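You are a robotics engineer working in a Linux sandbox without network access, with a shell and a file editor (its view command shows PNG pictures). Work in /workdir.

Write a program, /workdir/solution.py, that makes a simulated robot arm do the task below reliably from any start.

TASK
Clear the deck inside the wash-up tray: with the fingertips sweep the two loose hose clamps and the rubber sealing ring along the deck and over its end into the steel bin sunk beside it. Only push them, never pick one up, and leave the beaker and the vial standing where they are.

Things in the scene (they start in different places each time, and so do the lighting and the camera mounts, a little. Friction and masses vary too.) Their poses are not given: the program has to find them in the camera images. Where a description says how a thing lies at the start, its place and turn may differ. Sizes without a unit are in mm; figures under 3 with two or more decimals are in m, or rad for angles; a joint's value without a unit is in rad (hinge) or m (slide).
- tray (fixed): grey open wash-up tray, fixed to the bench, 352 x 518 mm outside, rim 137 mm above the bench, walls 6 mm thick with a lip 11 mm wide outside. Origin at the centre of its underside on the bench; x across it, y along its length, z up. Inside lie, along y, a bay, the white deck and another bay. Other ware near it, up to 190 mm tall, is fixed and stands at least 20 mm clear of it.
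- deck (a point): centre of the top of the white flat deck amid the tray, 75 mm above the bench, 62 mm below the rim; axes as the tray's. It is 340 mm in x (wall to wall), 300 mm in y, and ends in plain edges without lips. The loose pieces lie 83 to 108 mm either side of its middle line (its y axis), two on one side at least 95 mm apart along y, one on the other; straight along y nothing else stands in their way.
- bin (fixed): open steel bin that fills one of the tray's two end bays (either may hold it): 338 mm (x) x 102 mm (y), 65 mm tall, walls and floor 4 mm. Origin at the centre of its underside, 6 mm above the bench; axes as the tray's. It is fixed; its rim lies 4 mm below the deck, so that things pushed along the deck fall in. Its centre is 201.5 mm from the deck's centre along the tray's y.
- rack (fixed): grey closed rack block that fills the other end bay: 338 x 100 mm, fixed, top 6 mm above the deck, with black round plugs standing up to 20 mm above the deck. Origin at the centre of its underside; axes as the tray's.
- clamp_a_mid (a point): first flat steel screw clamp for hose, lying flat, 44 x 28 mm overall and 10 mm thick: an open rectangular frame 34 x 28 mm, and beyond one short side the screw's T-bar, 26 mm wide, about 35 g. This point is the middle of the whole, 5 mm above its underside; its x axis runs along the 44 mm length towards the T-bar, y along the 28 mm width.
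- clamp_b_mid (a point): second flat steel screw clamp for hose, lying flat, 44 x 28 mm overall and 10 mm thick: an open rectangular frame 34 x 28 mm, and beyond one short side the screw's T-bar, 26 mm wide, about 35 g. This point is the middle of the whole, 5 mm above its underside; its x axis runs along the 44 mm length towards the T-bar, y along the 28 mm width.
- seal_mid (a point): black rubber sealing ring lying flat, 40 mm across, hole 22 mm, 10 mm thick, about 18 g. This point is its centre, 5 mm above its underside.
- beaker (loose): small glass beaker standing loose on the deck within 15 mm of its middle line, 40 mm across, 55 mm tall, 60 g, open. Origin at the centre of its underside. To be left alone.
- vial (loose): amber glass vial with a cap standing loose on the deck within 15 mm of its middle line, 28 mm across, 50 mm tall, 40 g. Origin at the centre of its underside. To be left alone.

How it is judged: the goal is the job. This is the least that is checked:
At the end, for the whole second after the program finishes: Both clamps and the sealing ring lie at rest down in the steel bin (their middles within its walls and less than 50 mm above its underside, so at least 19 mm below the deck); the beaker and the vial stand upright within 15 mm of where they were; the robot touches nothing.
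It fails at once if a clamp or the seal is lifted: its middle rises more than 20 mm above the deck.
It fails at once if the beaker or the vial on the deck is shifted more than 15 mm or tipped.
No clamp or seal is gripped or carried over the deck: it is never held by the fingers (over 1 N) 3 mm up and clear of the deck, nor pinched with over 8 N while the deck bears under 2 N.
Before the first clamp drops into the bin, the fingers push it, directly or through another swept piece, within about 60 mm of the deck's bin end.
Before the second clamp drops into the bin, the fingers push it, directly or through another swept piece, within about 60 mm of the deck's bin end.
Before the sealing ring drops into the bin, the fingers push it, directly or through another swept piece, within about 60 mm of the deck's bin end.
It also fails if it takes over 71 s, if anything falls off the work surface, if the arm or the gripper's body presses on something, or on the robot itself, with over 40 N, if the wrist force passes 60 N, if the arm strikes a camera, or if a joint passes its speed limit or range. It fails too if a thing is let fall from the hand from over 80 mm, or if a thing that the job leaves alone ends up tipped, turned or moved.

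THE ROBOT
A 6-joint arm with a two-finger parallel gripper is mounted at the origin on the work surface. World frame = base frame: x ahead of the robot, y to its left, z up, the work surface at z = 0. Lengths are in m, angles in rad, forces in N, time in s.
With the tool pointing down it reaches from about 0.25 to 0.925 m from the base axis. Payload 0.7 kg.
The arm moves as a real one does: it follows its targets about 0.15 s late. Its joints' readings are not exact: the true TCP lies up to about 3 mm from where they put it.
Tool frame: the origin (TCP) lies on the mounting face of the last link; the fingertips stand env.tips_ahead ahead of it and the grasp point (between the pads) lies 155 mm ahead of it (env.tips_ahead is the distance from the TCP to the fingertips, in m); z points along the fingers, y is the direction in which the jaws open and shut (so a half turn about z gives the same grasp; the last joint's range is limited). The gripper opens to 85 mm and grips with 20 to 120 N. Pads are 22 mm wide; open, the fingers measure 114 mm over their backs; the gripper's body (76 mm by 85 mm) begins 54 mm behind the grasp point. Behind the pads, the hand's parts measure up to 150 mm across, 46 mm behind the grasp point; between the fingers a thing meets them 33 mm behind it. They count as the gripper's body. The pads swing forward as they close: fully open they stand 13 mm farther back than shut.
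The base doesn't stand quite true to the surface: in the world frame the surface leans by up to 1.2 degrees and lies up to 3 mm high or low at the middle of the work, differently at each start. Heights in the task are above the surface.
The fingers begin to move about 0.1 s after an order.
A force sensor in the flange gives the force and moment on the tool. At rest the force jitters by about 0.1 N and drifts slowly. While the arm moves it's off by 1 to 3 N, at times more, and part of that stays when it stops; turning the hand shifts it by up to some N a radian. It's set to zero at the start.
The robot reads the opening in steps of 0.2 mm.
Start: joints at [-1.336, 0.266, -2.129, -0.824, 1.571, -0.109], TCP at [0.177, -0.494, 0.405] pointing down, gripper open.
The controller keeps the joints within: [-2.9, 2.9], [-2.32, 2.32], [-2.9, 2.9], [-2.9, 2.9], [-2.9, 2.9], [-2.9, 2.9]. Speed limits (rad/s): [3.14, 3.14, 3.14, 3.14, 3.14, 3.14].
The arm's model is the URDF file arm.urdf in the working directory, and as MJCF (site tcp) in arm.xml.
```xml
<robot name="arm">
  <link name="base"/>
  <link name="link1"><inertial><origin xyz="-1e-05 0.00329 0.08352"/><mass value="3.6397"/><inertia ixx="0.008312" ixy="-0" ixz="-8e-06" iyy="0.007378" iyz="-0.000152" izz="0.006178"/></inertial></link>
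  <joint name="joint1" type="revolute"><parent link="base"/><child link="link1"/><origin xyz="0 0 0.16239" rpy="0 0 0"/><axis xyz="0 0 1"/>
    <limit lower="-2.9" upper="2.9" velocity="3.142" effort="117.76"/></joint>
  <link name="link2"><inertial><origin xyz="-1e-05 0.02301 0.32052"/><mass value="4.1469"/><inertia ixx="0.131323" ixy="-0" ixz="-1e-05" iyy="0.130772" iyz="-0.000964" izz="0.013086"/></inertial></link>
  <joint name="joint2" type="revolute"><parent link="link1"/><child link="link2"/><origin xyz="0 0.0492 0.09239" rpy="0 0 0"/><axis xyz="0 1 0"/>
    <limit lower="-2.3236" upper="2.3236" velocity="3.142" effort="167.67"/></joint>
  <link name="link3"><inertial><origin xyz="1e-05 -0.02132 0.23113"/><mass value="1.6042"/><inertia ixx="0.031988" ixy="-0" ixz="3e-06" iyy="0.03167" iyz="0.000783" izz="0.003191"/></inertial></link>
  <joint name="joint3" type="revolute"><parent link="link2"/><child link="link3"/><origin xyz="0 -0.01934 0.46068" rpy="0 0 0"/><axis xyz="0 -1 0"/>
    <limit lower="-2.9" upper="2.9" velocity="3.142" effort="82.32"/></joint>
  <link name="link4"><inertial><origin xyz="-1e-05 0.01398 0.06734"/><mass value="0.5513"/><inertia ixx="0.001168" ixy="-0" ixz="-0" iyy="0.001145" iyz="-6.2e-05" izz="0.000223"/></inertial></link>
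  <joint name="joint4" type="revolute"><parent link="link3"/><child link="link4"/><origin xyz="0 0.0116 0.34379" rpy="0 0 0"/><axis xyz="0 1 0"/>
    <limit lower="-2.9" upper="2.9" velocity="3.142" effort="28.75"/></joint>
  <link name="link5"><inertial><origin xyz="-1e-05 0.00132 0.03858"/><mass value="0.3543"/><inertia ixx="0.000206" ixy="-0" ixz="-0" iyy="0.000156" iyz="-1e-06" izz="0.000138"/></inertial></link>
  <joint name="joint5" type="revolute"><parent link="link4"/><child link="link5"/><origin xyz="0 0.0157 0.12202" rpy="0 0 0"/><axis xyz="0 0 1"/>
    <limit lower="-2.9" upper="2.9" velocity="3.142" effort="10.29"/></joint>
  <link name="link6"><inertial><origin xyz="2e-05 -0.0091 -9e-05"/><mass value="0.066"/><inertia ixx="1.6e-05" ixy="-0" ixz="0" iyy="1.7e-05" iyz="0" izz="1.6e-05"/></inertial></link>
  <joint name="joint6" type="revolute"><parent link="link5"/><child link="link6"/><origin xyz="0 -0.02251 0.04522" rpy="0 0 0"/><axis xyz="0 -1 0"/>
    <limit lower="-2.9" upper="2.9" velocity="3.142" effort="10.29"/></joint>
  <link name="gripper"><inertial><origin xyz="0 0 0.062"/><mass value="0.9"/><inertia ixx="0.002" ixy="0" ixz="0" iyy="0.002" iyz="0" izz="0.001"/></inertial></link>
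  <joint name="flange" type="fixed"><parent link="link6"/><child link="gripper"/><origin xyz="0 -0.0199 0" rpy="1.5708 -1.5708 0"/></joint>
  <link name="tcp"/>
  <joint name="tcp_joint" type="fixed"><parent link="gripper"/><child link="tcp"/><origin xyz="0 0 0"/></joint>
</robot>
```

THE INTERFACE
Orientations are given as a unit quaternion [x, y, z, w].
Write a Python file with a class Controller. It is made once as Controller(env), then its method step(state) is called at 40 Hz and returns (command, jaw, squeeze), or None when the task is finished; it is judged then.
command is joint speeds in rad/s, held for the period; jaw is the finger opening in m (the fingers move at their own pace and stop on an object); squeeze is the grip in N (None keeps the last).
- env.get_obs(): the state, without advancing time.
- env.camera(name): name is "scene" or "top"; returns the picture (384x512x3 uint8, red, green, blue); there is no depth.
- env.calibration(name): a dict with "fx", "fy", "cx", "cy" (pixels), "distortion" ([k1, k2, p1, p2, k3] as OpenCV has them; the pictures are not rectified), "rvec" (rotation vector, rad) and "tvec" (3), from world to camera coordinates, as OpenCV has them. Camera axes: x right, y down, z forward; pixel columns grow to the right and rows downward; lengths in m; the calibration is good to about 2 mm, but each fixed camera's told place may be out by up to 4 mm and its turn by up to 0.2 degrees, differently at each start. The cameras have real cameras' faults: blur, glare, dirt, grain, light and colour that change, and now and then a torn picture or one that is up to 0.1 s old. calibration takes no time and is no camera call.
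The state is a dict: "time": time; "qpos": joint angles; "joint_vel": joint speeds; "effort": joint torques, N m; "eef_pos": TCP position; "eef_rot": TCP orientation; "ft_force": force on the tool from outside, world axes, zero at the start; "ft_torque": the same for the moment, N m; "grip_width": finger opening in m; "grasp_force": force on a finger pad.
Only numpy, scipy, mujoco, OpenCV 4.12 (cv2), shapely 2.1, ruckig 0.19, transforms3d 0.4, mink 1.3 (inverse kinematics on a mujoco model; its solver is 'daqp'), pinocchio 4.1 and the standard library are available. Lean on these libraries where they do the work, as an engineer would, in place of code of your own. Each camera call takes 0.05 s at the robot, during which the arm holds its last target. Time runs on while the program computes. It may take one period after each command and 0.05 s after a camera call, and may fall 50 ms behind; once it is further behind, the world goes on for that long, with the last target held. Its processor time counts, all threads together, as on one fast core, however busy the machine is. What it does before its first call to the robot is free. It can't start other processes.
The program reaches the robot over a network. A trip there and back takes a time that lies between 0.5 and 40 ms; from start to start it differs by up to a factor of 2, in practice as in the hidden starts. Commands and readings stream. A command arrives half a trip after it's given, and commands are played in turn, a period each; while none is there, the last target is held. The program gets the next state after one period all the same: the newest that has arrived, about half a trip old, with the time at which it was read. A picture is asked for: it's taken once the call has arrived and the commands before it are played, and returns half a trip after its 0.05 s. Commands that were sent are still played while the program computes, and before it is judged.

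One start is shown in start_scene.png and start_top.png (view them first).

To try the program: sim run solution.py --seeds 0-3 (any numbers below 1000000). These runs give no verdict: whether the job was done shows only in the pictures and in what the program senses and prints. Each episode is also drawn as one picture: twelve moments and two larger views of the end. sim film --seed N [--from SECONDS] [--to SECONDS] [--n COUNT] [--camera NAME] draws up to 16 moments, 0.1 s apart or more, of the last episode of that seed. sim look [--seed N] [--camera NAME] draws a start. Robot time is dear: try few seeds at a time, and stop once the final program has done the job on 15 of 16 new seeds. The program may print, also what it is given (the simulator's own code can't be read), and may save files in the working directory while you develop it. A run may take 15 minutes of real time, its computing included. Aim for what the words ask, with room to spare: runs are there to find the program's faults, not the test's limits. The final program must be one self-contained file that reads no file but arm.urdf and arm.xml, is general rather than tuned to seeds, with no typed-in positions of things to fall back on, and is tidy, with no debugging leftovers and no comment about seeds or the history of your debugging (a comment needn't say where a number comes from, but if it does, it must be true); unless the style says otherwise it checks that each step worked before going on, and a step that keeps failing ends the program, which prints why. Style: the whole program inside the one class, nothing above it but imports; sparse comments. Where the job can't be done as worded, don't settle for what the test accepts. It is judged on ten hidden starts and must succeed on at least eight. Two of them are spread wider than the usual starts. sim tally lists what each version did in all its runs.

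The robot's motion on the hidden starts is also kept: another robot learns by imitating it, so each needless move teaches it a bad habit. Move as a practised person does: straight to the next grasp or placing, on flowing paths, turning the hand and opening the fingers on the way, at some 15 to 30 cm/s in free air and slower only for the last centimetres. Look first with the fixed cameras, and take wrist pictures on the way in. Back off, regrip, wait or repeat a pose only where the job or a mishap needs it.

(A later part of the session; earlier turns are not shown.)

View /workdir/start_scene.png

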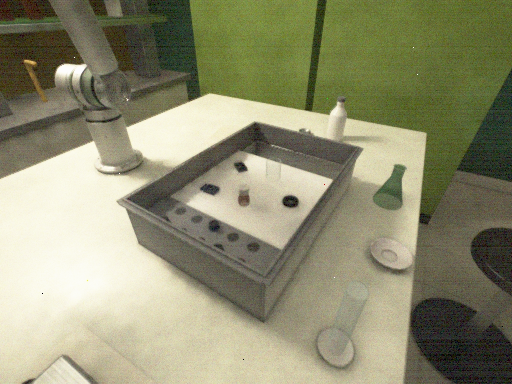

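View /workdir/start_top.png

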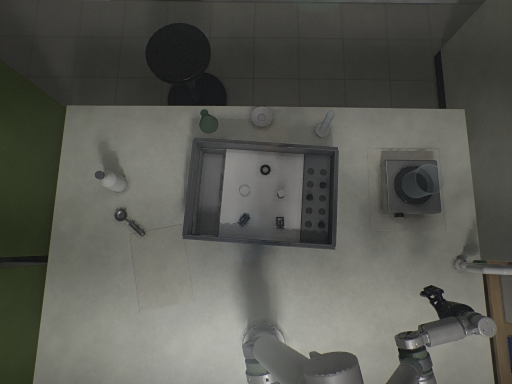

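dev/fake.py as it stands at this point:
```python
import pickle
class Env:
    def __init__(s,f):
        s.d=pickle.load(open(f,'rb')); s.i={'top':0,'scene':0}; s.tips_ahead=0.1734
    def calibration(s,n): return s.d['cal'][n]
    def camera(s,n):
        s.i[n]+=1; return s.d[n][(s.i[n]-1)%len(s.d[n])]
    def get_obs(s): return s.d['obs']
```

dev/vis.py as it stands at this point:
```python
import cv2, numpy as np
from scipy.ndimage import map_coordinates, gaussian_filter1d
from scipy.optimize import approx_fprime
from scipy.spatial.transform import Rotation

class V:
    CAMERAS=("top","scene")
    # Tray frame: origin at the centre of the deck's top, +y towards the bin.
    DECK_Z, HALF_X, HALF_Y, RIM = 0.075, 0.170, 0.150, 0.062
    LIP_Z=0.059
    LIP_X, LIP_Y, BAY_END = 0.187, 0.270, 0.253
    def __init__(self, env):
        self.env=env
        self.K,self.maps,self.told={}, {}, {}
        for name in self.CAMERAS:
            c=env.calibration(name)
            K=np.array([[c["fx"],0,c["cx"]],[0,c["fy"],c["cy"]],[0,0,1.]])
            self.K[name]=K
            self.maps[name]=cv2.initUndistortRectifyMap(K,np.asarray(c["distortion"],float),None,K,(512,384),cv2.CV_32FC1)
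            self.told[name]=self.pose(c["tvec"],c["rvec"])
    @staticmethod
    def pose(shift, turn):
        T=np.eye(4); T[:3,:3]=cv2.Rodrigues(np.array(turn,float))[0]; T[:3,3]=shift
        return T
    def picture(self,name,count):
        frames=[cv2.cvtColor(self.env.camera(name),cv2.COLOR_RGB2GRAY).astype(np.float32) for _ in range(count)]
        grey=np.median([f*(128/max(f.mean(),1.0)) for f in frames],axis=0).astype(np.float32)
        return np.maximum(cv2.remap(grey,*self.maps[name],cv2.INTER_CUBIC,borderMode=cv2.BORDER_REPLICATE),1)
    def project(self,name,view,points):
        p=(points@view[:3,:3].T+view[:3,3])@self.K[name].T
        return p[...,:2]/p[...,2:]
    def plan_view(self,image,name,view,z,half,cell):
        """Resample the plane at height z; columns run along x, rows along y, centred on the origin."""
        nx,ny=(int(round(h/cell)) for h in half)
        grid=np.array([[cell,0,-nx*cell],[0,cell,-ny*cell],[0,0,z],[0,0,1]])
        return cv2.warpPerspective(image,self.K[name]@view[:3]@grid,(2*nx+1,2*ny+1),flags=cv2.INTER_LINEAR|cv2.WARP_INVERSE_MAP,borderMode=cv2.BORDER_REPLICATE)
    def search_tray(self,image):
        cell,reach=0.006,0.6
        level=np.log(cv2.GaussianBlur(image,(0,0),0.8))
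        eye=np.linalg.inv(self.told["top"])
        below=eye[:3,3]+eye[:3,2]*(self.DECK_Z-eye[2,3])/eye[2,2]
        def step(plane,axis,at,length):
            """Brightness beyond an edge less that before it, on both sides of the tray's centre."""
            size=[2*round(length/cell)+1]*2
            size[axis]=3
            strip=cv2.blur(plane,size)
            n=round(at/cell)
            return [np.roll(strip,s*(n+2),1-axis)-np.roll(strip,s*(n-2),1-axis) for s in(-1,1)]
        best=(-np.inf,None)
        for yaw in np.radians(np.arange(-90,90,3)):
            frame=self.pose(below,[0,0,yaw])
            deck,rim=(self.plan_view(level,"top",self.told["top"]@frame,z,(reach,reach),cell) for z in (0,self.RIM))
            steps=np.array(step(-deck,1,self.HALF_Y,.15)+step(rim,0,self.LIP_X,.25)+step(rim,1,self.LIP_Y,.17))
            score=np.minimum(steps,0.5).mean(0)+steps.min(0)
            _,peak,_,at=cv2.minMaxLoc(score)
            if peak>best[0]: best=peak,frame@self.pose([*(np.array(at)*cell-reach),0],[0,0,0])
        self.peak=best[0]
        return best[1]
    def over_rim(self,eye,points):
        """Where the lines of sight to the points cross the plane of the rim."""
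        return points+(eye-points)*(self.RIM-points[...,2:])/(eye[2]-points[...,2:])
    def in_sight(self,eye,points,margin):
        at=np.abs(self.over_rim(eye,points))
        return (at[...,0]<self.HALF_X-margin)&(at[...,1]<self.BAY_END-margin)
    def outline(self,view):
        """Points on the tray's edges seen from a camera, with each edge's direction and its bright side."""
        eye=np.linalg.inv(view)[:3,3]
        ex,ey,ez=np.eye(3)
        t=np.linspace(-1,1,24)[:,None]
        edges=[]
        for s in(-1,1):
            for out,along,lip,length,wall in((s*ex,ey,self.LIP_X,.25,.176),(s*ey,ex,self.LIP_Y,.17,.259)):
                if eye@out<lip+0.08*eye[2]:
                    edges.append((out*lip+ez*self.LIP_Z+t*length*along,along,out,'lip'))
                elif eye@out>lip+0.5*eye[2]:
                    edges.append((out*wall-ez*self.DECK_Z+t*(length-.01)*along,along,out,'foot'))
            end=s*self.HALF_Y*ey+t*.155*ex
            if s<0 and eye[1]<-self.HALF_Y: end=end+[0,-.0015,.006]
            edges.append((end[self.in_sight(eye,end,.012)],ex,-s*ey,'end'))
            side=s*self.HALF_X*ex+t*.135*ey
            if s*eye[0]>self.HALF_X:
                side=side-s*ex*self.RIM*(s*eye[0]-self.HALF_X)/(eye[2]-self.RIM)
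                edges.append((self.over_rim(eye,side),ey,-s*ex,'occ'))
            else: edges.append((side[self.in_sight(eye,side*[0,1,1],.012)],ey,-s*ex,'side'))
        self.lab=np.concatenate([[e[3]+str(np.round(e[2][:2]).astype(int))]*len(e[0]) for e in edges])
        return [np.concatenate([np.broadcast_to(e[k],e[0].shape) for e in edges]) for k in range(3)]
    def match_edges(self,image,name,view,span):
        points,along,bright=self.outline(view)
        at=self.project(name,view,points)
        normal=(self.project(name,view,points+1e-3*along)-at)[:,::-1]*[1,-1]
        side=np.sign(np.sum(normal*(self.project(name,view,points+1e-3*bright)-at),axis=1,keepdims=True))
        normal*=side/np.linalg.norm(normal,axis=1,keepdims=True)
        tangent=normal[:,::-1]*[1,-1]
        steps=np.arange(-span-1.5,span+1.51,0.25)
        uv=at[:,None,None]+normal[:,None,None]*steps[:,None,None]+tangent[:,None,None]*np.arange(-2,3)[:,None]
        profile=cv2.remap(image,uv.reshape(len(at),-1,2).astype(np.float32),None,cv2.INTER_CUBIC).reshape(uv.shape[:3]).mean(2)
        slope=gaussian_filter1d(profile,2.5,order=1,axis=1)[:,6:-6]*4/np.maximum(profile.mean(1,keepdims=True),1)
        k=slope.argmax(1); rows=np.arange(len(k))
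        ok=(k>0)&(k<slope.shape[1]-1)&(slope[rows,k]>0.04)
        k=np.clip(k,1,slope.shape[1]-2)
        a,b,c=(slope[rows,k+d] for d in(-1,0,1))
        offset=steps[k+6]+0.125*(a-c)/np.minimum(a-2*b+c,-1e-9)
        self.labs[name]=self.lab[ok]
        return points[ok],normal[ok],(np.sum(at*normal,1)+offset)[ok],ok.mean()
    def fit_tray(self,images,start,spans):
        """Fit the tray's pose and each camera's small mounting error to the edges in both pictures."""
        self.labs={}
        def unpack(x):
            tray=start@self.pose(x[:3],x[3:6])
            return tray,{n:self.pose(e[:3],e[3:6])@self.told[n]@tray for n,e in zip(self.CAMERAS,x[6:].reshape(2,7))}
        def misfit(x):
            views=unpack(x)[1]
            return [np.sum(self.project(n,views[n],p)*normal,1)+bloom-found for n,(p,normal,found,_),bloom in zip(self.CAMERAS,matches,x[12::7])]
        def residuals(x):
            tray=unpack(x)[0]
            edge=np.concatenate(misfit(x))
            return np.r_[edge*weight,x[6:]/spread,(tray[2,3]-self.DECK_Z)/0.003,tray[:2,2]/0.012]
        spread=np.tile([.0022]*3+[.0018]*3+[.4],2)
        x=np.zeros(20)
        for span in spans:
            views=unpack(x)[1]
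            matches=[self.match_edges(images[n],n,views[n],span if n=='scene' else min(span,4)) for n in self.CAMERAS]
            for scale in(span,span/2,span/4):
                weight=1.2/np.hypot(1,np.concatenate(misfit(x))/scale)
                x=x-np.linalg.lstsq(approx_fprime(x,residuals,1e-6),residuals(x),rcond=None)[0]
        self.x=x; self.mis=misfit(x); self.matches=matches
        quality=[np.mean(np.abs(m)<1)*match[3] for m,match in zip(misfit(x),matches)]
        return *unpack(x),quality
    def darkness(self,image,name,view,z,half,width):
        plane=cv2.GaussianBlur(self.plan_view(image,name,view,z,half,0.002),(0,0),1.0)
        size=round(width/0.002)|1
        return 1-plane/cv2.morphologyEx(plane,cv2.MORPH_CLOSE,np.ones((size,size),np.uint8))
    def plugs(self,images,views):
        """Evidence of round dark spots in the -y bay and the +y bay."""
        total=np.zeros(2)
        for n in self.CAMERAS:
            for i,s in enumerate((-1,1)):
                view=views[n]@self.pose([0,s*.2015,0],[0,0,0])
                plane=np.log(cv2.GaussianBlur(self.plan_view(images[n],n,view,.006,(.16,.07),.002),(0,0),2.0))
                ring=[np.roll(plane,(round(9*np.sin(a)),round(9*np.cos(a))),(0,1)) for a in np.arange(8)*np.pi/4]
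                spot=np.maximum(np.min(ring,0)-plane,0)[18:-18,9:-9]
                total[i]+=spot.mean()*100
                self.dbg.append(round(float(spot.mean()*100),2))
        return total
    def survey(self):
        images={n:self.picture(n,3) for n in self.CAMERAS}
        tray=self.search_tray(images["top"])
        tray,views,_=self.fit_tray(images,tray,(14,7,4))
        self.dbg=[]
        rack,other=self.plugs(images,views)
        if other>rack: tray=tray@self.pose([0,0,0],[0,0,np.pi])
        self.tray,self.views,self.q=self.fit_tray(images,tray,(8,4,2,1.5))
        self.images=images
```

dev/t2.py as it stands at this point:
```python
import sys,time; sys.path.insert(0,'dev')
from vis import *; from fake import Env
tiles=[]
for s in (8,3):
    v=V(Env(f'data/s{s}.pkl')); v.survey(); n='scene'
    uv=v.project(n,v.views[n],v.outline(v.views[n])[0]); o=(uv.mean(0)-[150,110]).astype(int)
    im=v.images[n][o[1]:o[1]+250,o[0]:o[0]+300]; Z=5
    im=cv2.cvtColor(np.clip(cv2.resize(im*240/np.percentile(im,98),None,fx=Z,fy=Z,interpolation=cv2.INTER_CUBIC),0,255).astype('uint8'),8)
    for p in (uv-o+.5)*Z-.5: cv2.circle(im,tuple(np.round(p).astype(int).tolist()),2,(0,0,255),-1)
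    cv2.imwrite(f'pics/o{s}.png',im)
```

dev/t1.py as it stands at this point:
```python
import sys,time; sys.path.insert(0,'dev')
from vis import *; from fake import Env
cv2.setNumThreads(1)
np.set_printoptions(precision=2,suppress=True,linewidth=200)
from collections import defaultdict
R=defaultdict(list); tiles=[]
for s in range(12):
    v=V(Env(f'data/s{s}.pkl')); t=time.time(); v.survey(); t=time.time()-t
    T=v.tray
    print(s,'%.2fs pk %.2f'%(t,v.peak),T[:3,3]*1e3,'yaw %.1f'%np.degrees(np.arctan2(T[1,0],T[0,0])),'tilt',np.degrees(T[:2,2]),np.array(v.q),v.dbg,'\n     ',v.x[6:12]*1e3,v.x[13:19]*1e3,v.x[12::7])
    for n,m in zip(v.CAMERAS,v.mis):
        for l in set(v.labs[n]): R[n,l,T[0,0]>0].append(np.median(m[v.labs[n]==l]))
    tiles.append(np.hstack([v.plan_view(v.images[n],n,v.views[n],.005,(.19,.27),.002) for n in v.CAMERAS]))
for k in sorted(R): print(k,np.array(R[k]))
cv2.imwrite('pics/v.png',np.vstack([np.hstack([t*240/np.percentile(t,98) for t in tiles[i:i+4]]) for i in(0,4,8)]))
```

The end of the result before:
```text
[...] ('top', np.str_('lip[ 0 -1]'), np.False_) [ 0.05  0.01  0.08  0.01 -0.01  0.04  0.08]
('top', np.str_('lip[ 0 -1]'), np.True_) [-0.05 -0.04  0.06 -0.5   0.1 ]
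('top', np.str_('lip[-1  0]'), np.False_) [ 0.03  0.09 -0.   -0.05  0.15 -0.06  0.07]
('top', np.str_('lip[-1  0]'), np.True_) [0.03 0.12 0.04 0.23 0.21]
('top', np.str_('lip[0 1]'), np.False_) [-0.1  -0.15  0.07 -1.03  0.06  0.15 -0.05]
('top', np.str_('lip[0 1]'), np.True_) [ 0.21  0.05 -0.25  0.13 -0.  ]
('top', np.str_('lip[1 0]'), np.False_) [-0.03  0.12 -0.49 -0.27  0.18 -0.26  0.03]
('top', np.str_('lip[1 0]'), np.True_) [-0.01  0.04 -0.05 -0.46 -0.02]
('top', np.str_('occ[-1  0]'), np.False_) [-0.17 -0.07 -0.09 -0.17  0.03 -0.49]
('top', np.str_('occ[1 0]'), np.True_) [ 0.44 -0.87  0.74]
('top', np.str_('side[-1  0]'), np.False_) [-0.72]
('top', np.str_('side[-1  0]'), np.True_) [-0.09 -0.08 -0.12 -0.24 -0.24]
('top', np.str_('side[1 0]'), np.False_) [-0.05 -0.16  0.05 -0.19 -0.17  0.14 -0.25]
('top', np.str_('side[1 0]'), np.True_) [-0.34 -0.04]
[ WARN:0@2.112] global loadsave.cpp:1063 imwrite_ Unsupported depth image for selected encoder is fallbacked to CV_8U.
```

```bash
cd /workdir; python - <<'E'
s=open('dev/vis.py').read()
s=s.replace("LIP_Z=0.059","LIP_Z=0.058").replace("0.187, 0.270","0.186, 0.269")
s=s.replace("def outline(self,view):","def outline(self,view,sides=True):").replace("self.outline(view)","self.outline(view,span<3.5)")
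s=s.replace("            side=s*self.HALF_X*ex","            if not sides: continue\n            side=s*self.HALF_X*ex")
s=s.replace("(14,7,4))","(14,7,4))").replace("(8,4,2,1.5))","(8,4,3,2,1.5))")
open('dev/vis.py','w').write(s)
E
python dev/t1.py
cat > dev/t2.py <<'E'
import sys,time; sys.path.insert(0,'dev')
from vis import *; from fake import Env
tiles=[]
for s in map(int,sys.argv[1:]):
  v=V(Env(f'data/s{s}.pkl')); v.survey(); row=[]
  for n,w,h,Z in(('top',180,140,5),('scene',300,234,3)):
    uv=v.project(n,v.views[n],v.outline(v.views[n])[0]); o=(uv.mean(0)-[w/2,h*.45]).astype(int)
    im=v.images[n][o[1]:o[1]+h,o[0]:o[0]+w]
    im=cv2.cvtColor(np.clip(cv2.resize(im*240/np.percentile(im,98),None,fx=Z,fy=Z,interpolation=cv2.INTER_CUBIC),0,255).astype('uint8'),8)
    for p in (uv-o+.5)*Z-.5: cv2.circle(im,tuple(np.round(p).astype(int).tolist()),1,(0,0,255),-1)
    row.append(im[:700])
  tiles.append(np.hstack(row))
cv2.imwrite('pics/v.png',np.vstack(tiles))
E
python dev/t2.py 3 9
```

View /workdir/pics/v.png

```text
0 0.19s pk 0.69 [554.83 -97.26  78.21] yaw 176.0 tilt [ 0.06 -0.14] [0.97 0.95] [0.05, 0.45, 0.2, 1.44] 
      [-0.35  1.28 -0.56 -1.07 -0.31  0.44] [ 1.   -0.55 -1.62  0.09  0.12 -0.21] [ 0.18 -0.46]
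1 0.18s pk 0.59 [514.41 110.94  73.8 ] yaw -176.4 tilt [0.97 0.23] [0.83 0.99] [0.04, 2.02, 0.1, 1.55] 
      [-1.14  1.72  0.28 -1.58 -0.87  0.2 ] [ 0.94  1.1  -1.37 -0.61  0.16  0.01] [ 0.22 -0.02]
2 0.17s pk 0.70 [587.84 -19.55  75.99] yaw 176.8 tilt [-0.04 -0.72] [0.88 0.99] [0.04, 4.14, 0.26, 1.39] 
      [-0.13  3.59 -2.   -2.38 -0.12  0.41] [ 3.37  1.8  -1.08 -0.54  1.14 -0.1 ] [-0.05 -0.14]
3 0.18s pk 0.48 [ 589.5  -101.35   75.49] yaw -179.1 tilt [-0.67  0.29] [0.85 1.  ] [0.18, 2.23, 0.25, 2.26] 
      [ 0.48  2.   -1.98 -1.23  0.36  1.09] [ 2.22  1.54  0.28 -0.96  0.05 -0.51] [ 0.08 -0.15]
4 0.18s pk 0.79 [547.2  115.76  75.86] yaw 176.6 tilt [0.96 0.29] [0.97 0.97] [0.05, 3.11, 0.1, 2.78] 
      [ 0.22  0.38  1.83 -0.59  0.29  0.5 ] [ 0.18 -2.02 -1.18  0.92 -0.37 -0.24] [ 0.21 -0.1 ]
5 0.18s pk 0.72 [519.06  86.33  74.62] yaw -1.8 tilt [ 0.03 -0.71] [0.92 0.99] [2.87, 0.04, 1.57, 0.12] 
      [-0.64  0.69  1.05 -0.59 -0.42  0.31] [ 0.09 -0.31 -1.21  0.37 -0.13 -0.33] [ 0.17 -0.3 ]
6 0.18s pk 0.76 [563.04 -37.18  77.  ] yaw -0.9 tilt [ 0.77 -0.23] [0.89 0.93] [4.4, 0.0, 2.03, 0.03] 
      [-0.8   0.07  0.99 -0.31 -0.63  0.05] [-0.52 -1.3  -1.72  0.65 -0.27 -0.03] [ 0.18 -0.18]
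7 0.18s pk 0.58 [605.86  80.23  77.61] yaw 177.8 tilt [-0.57 -0.8 ] [0.94 0.95] [0.13, 2.63, 0.26, 2.17] 
      [ 0.73  0.8  -1.88  0.1   0.52 -0.65] [1.39 0.09 0.29 0.57 1.03 0.55] [ 0.09 -0.05]
8 0.18s pk 0.51 [561.2  -41.1   74.48] yaw 2.2 tilt [0.31 0.15] [0.76 0.92] [2.56, 0.05, 3.63, 0.07] 
      [-0.02  1.67 -0.89 -1.52  0.02  0.06] [ 1.5   1.29 -0.27 -0.66  0.67 -0.06] [ 0.23 -0.05]
9 0.18s pk 0.53 [592.83  12.13  70.36] yaw 2.0 tilt [-0.33 -0.17] [0.79 0.7 ] [3.35, 0.14, 1.35, 0.03] 
      [ 0.65 -1.28 -0.01  0.66  0.54 -0.48] [-0.79  1.55  2.52 -0.7   0.25 -0.08] [-0.    0.21]
10 0.18s pk 0.48 [531.4   59.14  76.46] yaw 177.1 tilt [ 0.71 -0.22] [0.83 0.93] [0.06, 2.4, 0.05, 1.51] 
      [ 0.12  2.01  0.37 -1.93 -0.   -0.17] [ 1.67 -0.66 -1.65  0.32  1.01  0.08] [ 0.2  -0.13]
11 0.18s pk 0.55 [516.71 -99.91  71.91] yaw -3.7 tilt [-0.2   0.32] [0.9  0.99] [1.04, 0.02, 4.45, 0.02] 
      [-1.32  1.14  1.32 -1.14 -1.17  0.31] [ 0.19  1.14 -1.16 -0.86 -0.01 -0.36] [ 0.13 -0.07]
('scene', np.str_('end[ 0 -1]'), np.False_) [ 0.02 -0.2   0.02 -0.04 -0.    0.1  -0.28]
('scene', np.str_('end[ 0 -1]'), np.True_) [0.25 0.13 0.11 1.54 0.13]
('scene', np.str_('end[0 1]'), np.False_) [ 0.11  0.22  0.24  0.16 -0.01  0.21  0.09]
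('scene', np.str_('end[0 1]'), np.True_) [ 0.13  0.07  0.07 -0.38  0.04]
('scene', np.str_('foot[ 0 -1]'), np.True_) [ 0.05 -0.16]
('scene', np.str_('foot[0 1]'), np.False_) [-0.14  0.02  0.16 -0.15]
('scene', np.str_('lip[ 0 -1]'), np.False_) [ 0.12  0.15  0.13  0.34 -0.03  0.05 -0.02]
('scene', np.str_('lip[-1  0]'), np.True_) [-0.4  -0.2  -0.03  0.09 -0.09]
('scene', np.str_('lip[0 1]'), np.True_) [0.06 0.07 0.06 0.11 0.04]
('scene', np.str_('lip[1 0]'), np.False_) [-0.3   0.01 -0.21 -0.42 -0.12 -0.17  0.75]
('scene', np.str_('lip[1 0]'), np.True_) [0.51]
('scene', np.str_('occ[-1  0]'), np.True_) [-0.02  0.01  0.01 -0.11  0.  ]
('scene', np.str_('occ[1 0]'), np.False_) [ 0.02  0.02  0.02  0.09  0.01 -0.01 -0.02]
('scene', np.str_('side[-1  0]'), np.False_) [-0.11 -0.03 -0.23 -0.11  0.05 -0.26  0.1 ]
('scene', np.str_('side[1 0]'), np.True_) [-0.18 -0.09 -0.07 -0.71 -0.09]
('top', np.str_('end[ 0 -1]'), np.False_) [-0.02  0.    0.02 -0.12  0.08 -0.    0.07]
('top', np.str_('end[ 0 -1]'), np.True_) [0.18 0.08 0.04 0.3  0.01]
('top', np.str_('end[0 1]'), np.False_) [ 0.15  0.09 -0.01  0.05 -0.04 -0.04  0.15]
('top', np.str_('end[0 1]'), np.True_) [-0.1  -0.04  0.18 -0.03  0.05]
('top', np.str_('lip[ 0 -1]'), np.False_) [ 0.04 -0.02 -0.05  0.03 -0.04  0.    0.05]
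('top', np.str_('lip[ 0 -1]'), np.True_) [-0.06 -0.05  0.04 -0.44  0.08]
('top', np.str_('lip[-1  0]'), np.False_) [-0.03  0.02  0.04 -0.08  0.08 -0.11 -0.05]
('top', np.str_('lip[-1  0]'), np.True_) [-0.03  0.07 -0.05  0.2   0.15]
('top', np.str_('lip[0 1]'), np.False_) [-0.15 -0.14 -0.04 -0.7   0.04  0.07 -0.1 ]
('top', np.str_('lip[0 1]'), np.True_) [ 0.17  0.04 -0.29  0.08 -0.01]
('top', np.str_('lip[1 0]'), np.False_) [-0.05  0.05 -0.55 -0.35  0.12 -0.21  0.02]
('top', np.str_('lip[1 0]'), np.True_) [-0.06 -0.01 -0.14 -0.62 -0.07]
('top', np.str_('occ[-1  0]'), np.False_) [-0.11 -0.67  0.13  0.13 -0.12  0.08 -0.44]
('top', np.str_('occ[1 0]'), np.True_) [ 0.6  -0.85  0.67]
('top', np.str_('side[-1  0]'), np.True_) [-0.07 -0.08 -0.11 -0.23 -0.23]
('top', np.str_('side[1 0]'), np.False_) [-0.04 -0.13  0.07  0.03 -0.15  0.15 -0.23]
('top', np.str_('side[1 0]'), np.True_) [-0.29  0.04]
[ WARN:0@2.476] global loadsave.cpp:1063 imwrite_ Unsupported depth image for selected encoder is fallbacked to CV_8U.
```

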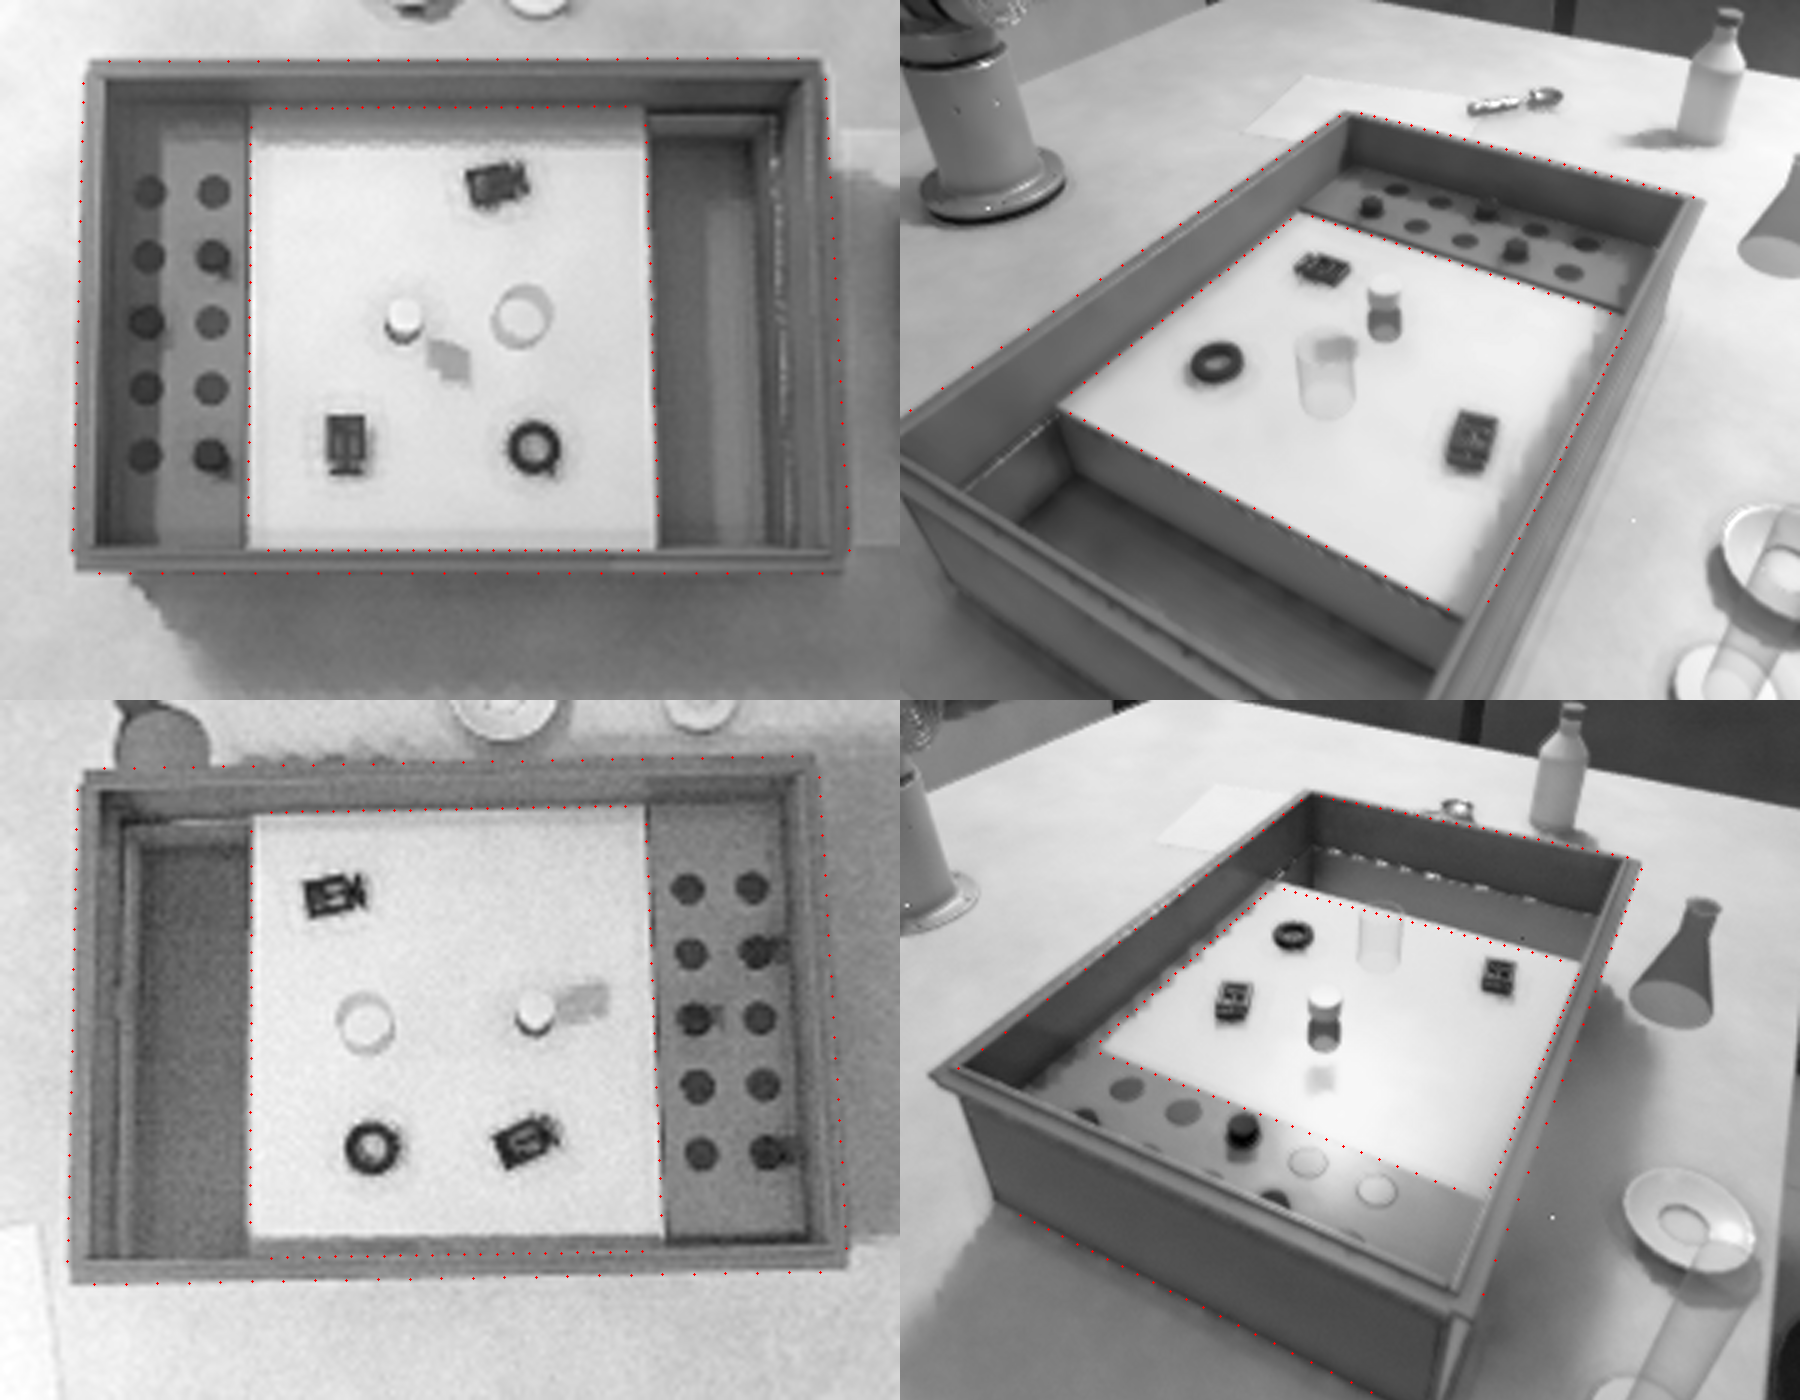

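```bash
cd /workdir; python dev/t2.py 2 10
```

View /workdir/pics/v.png

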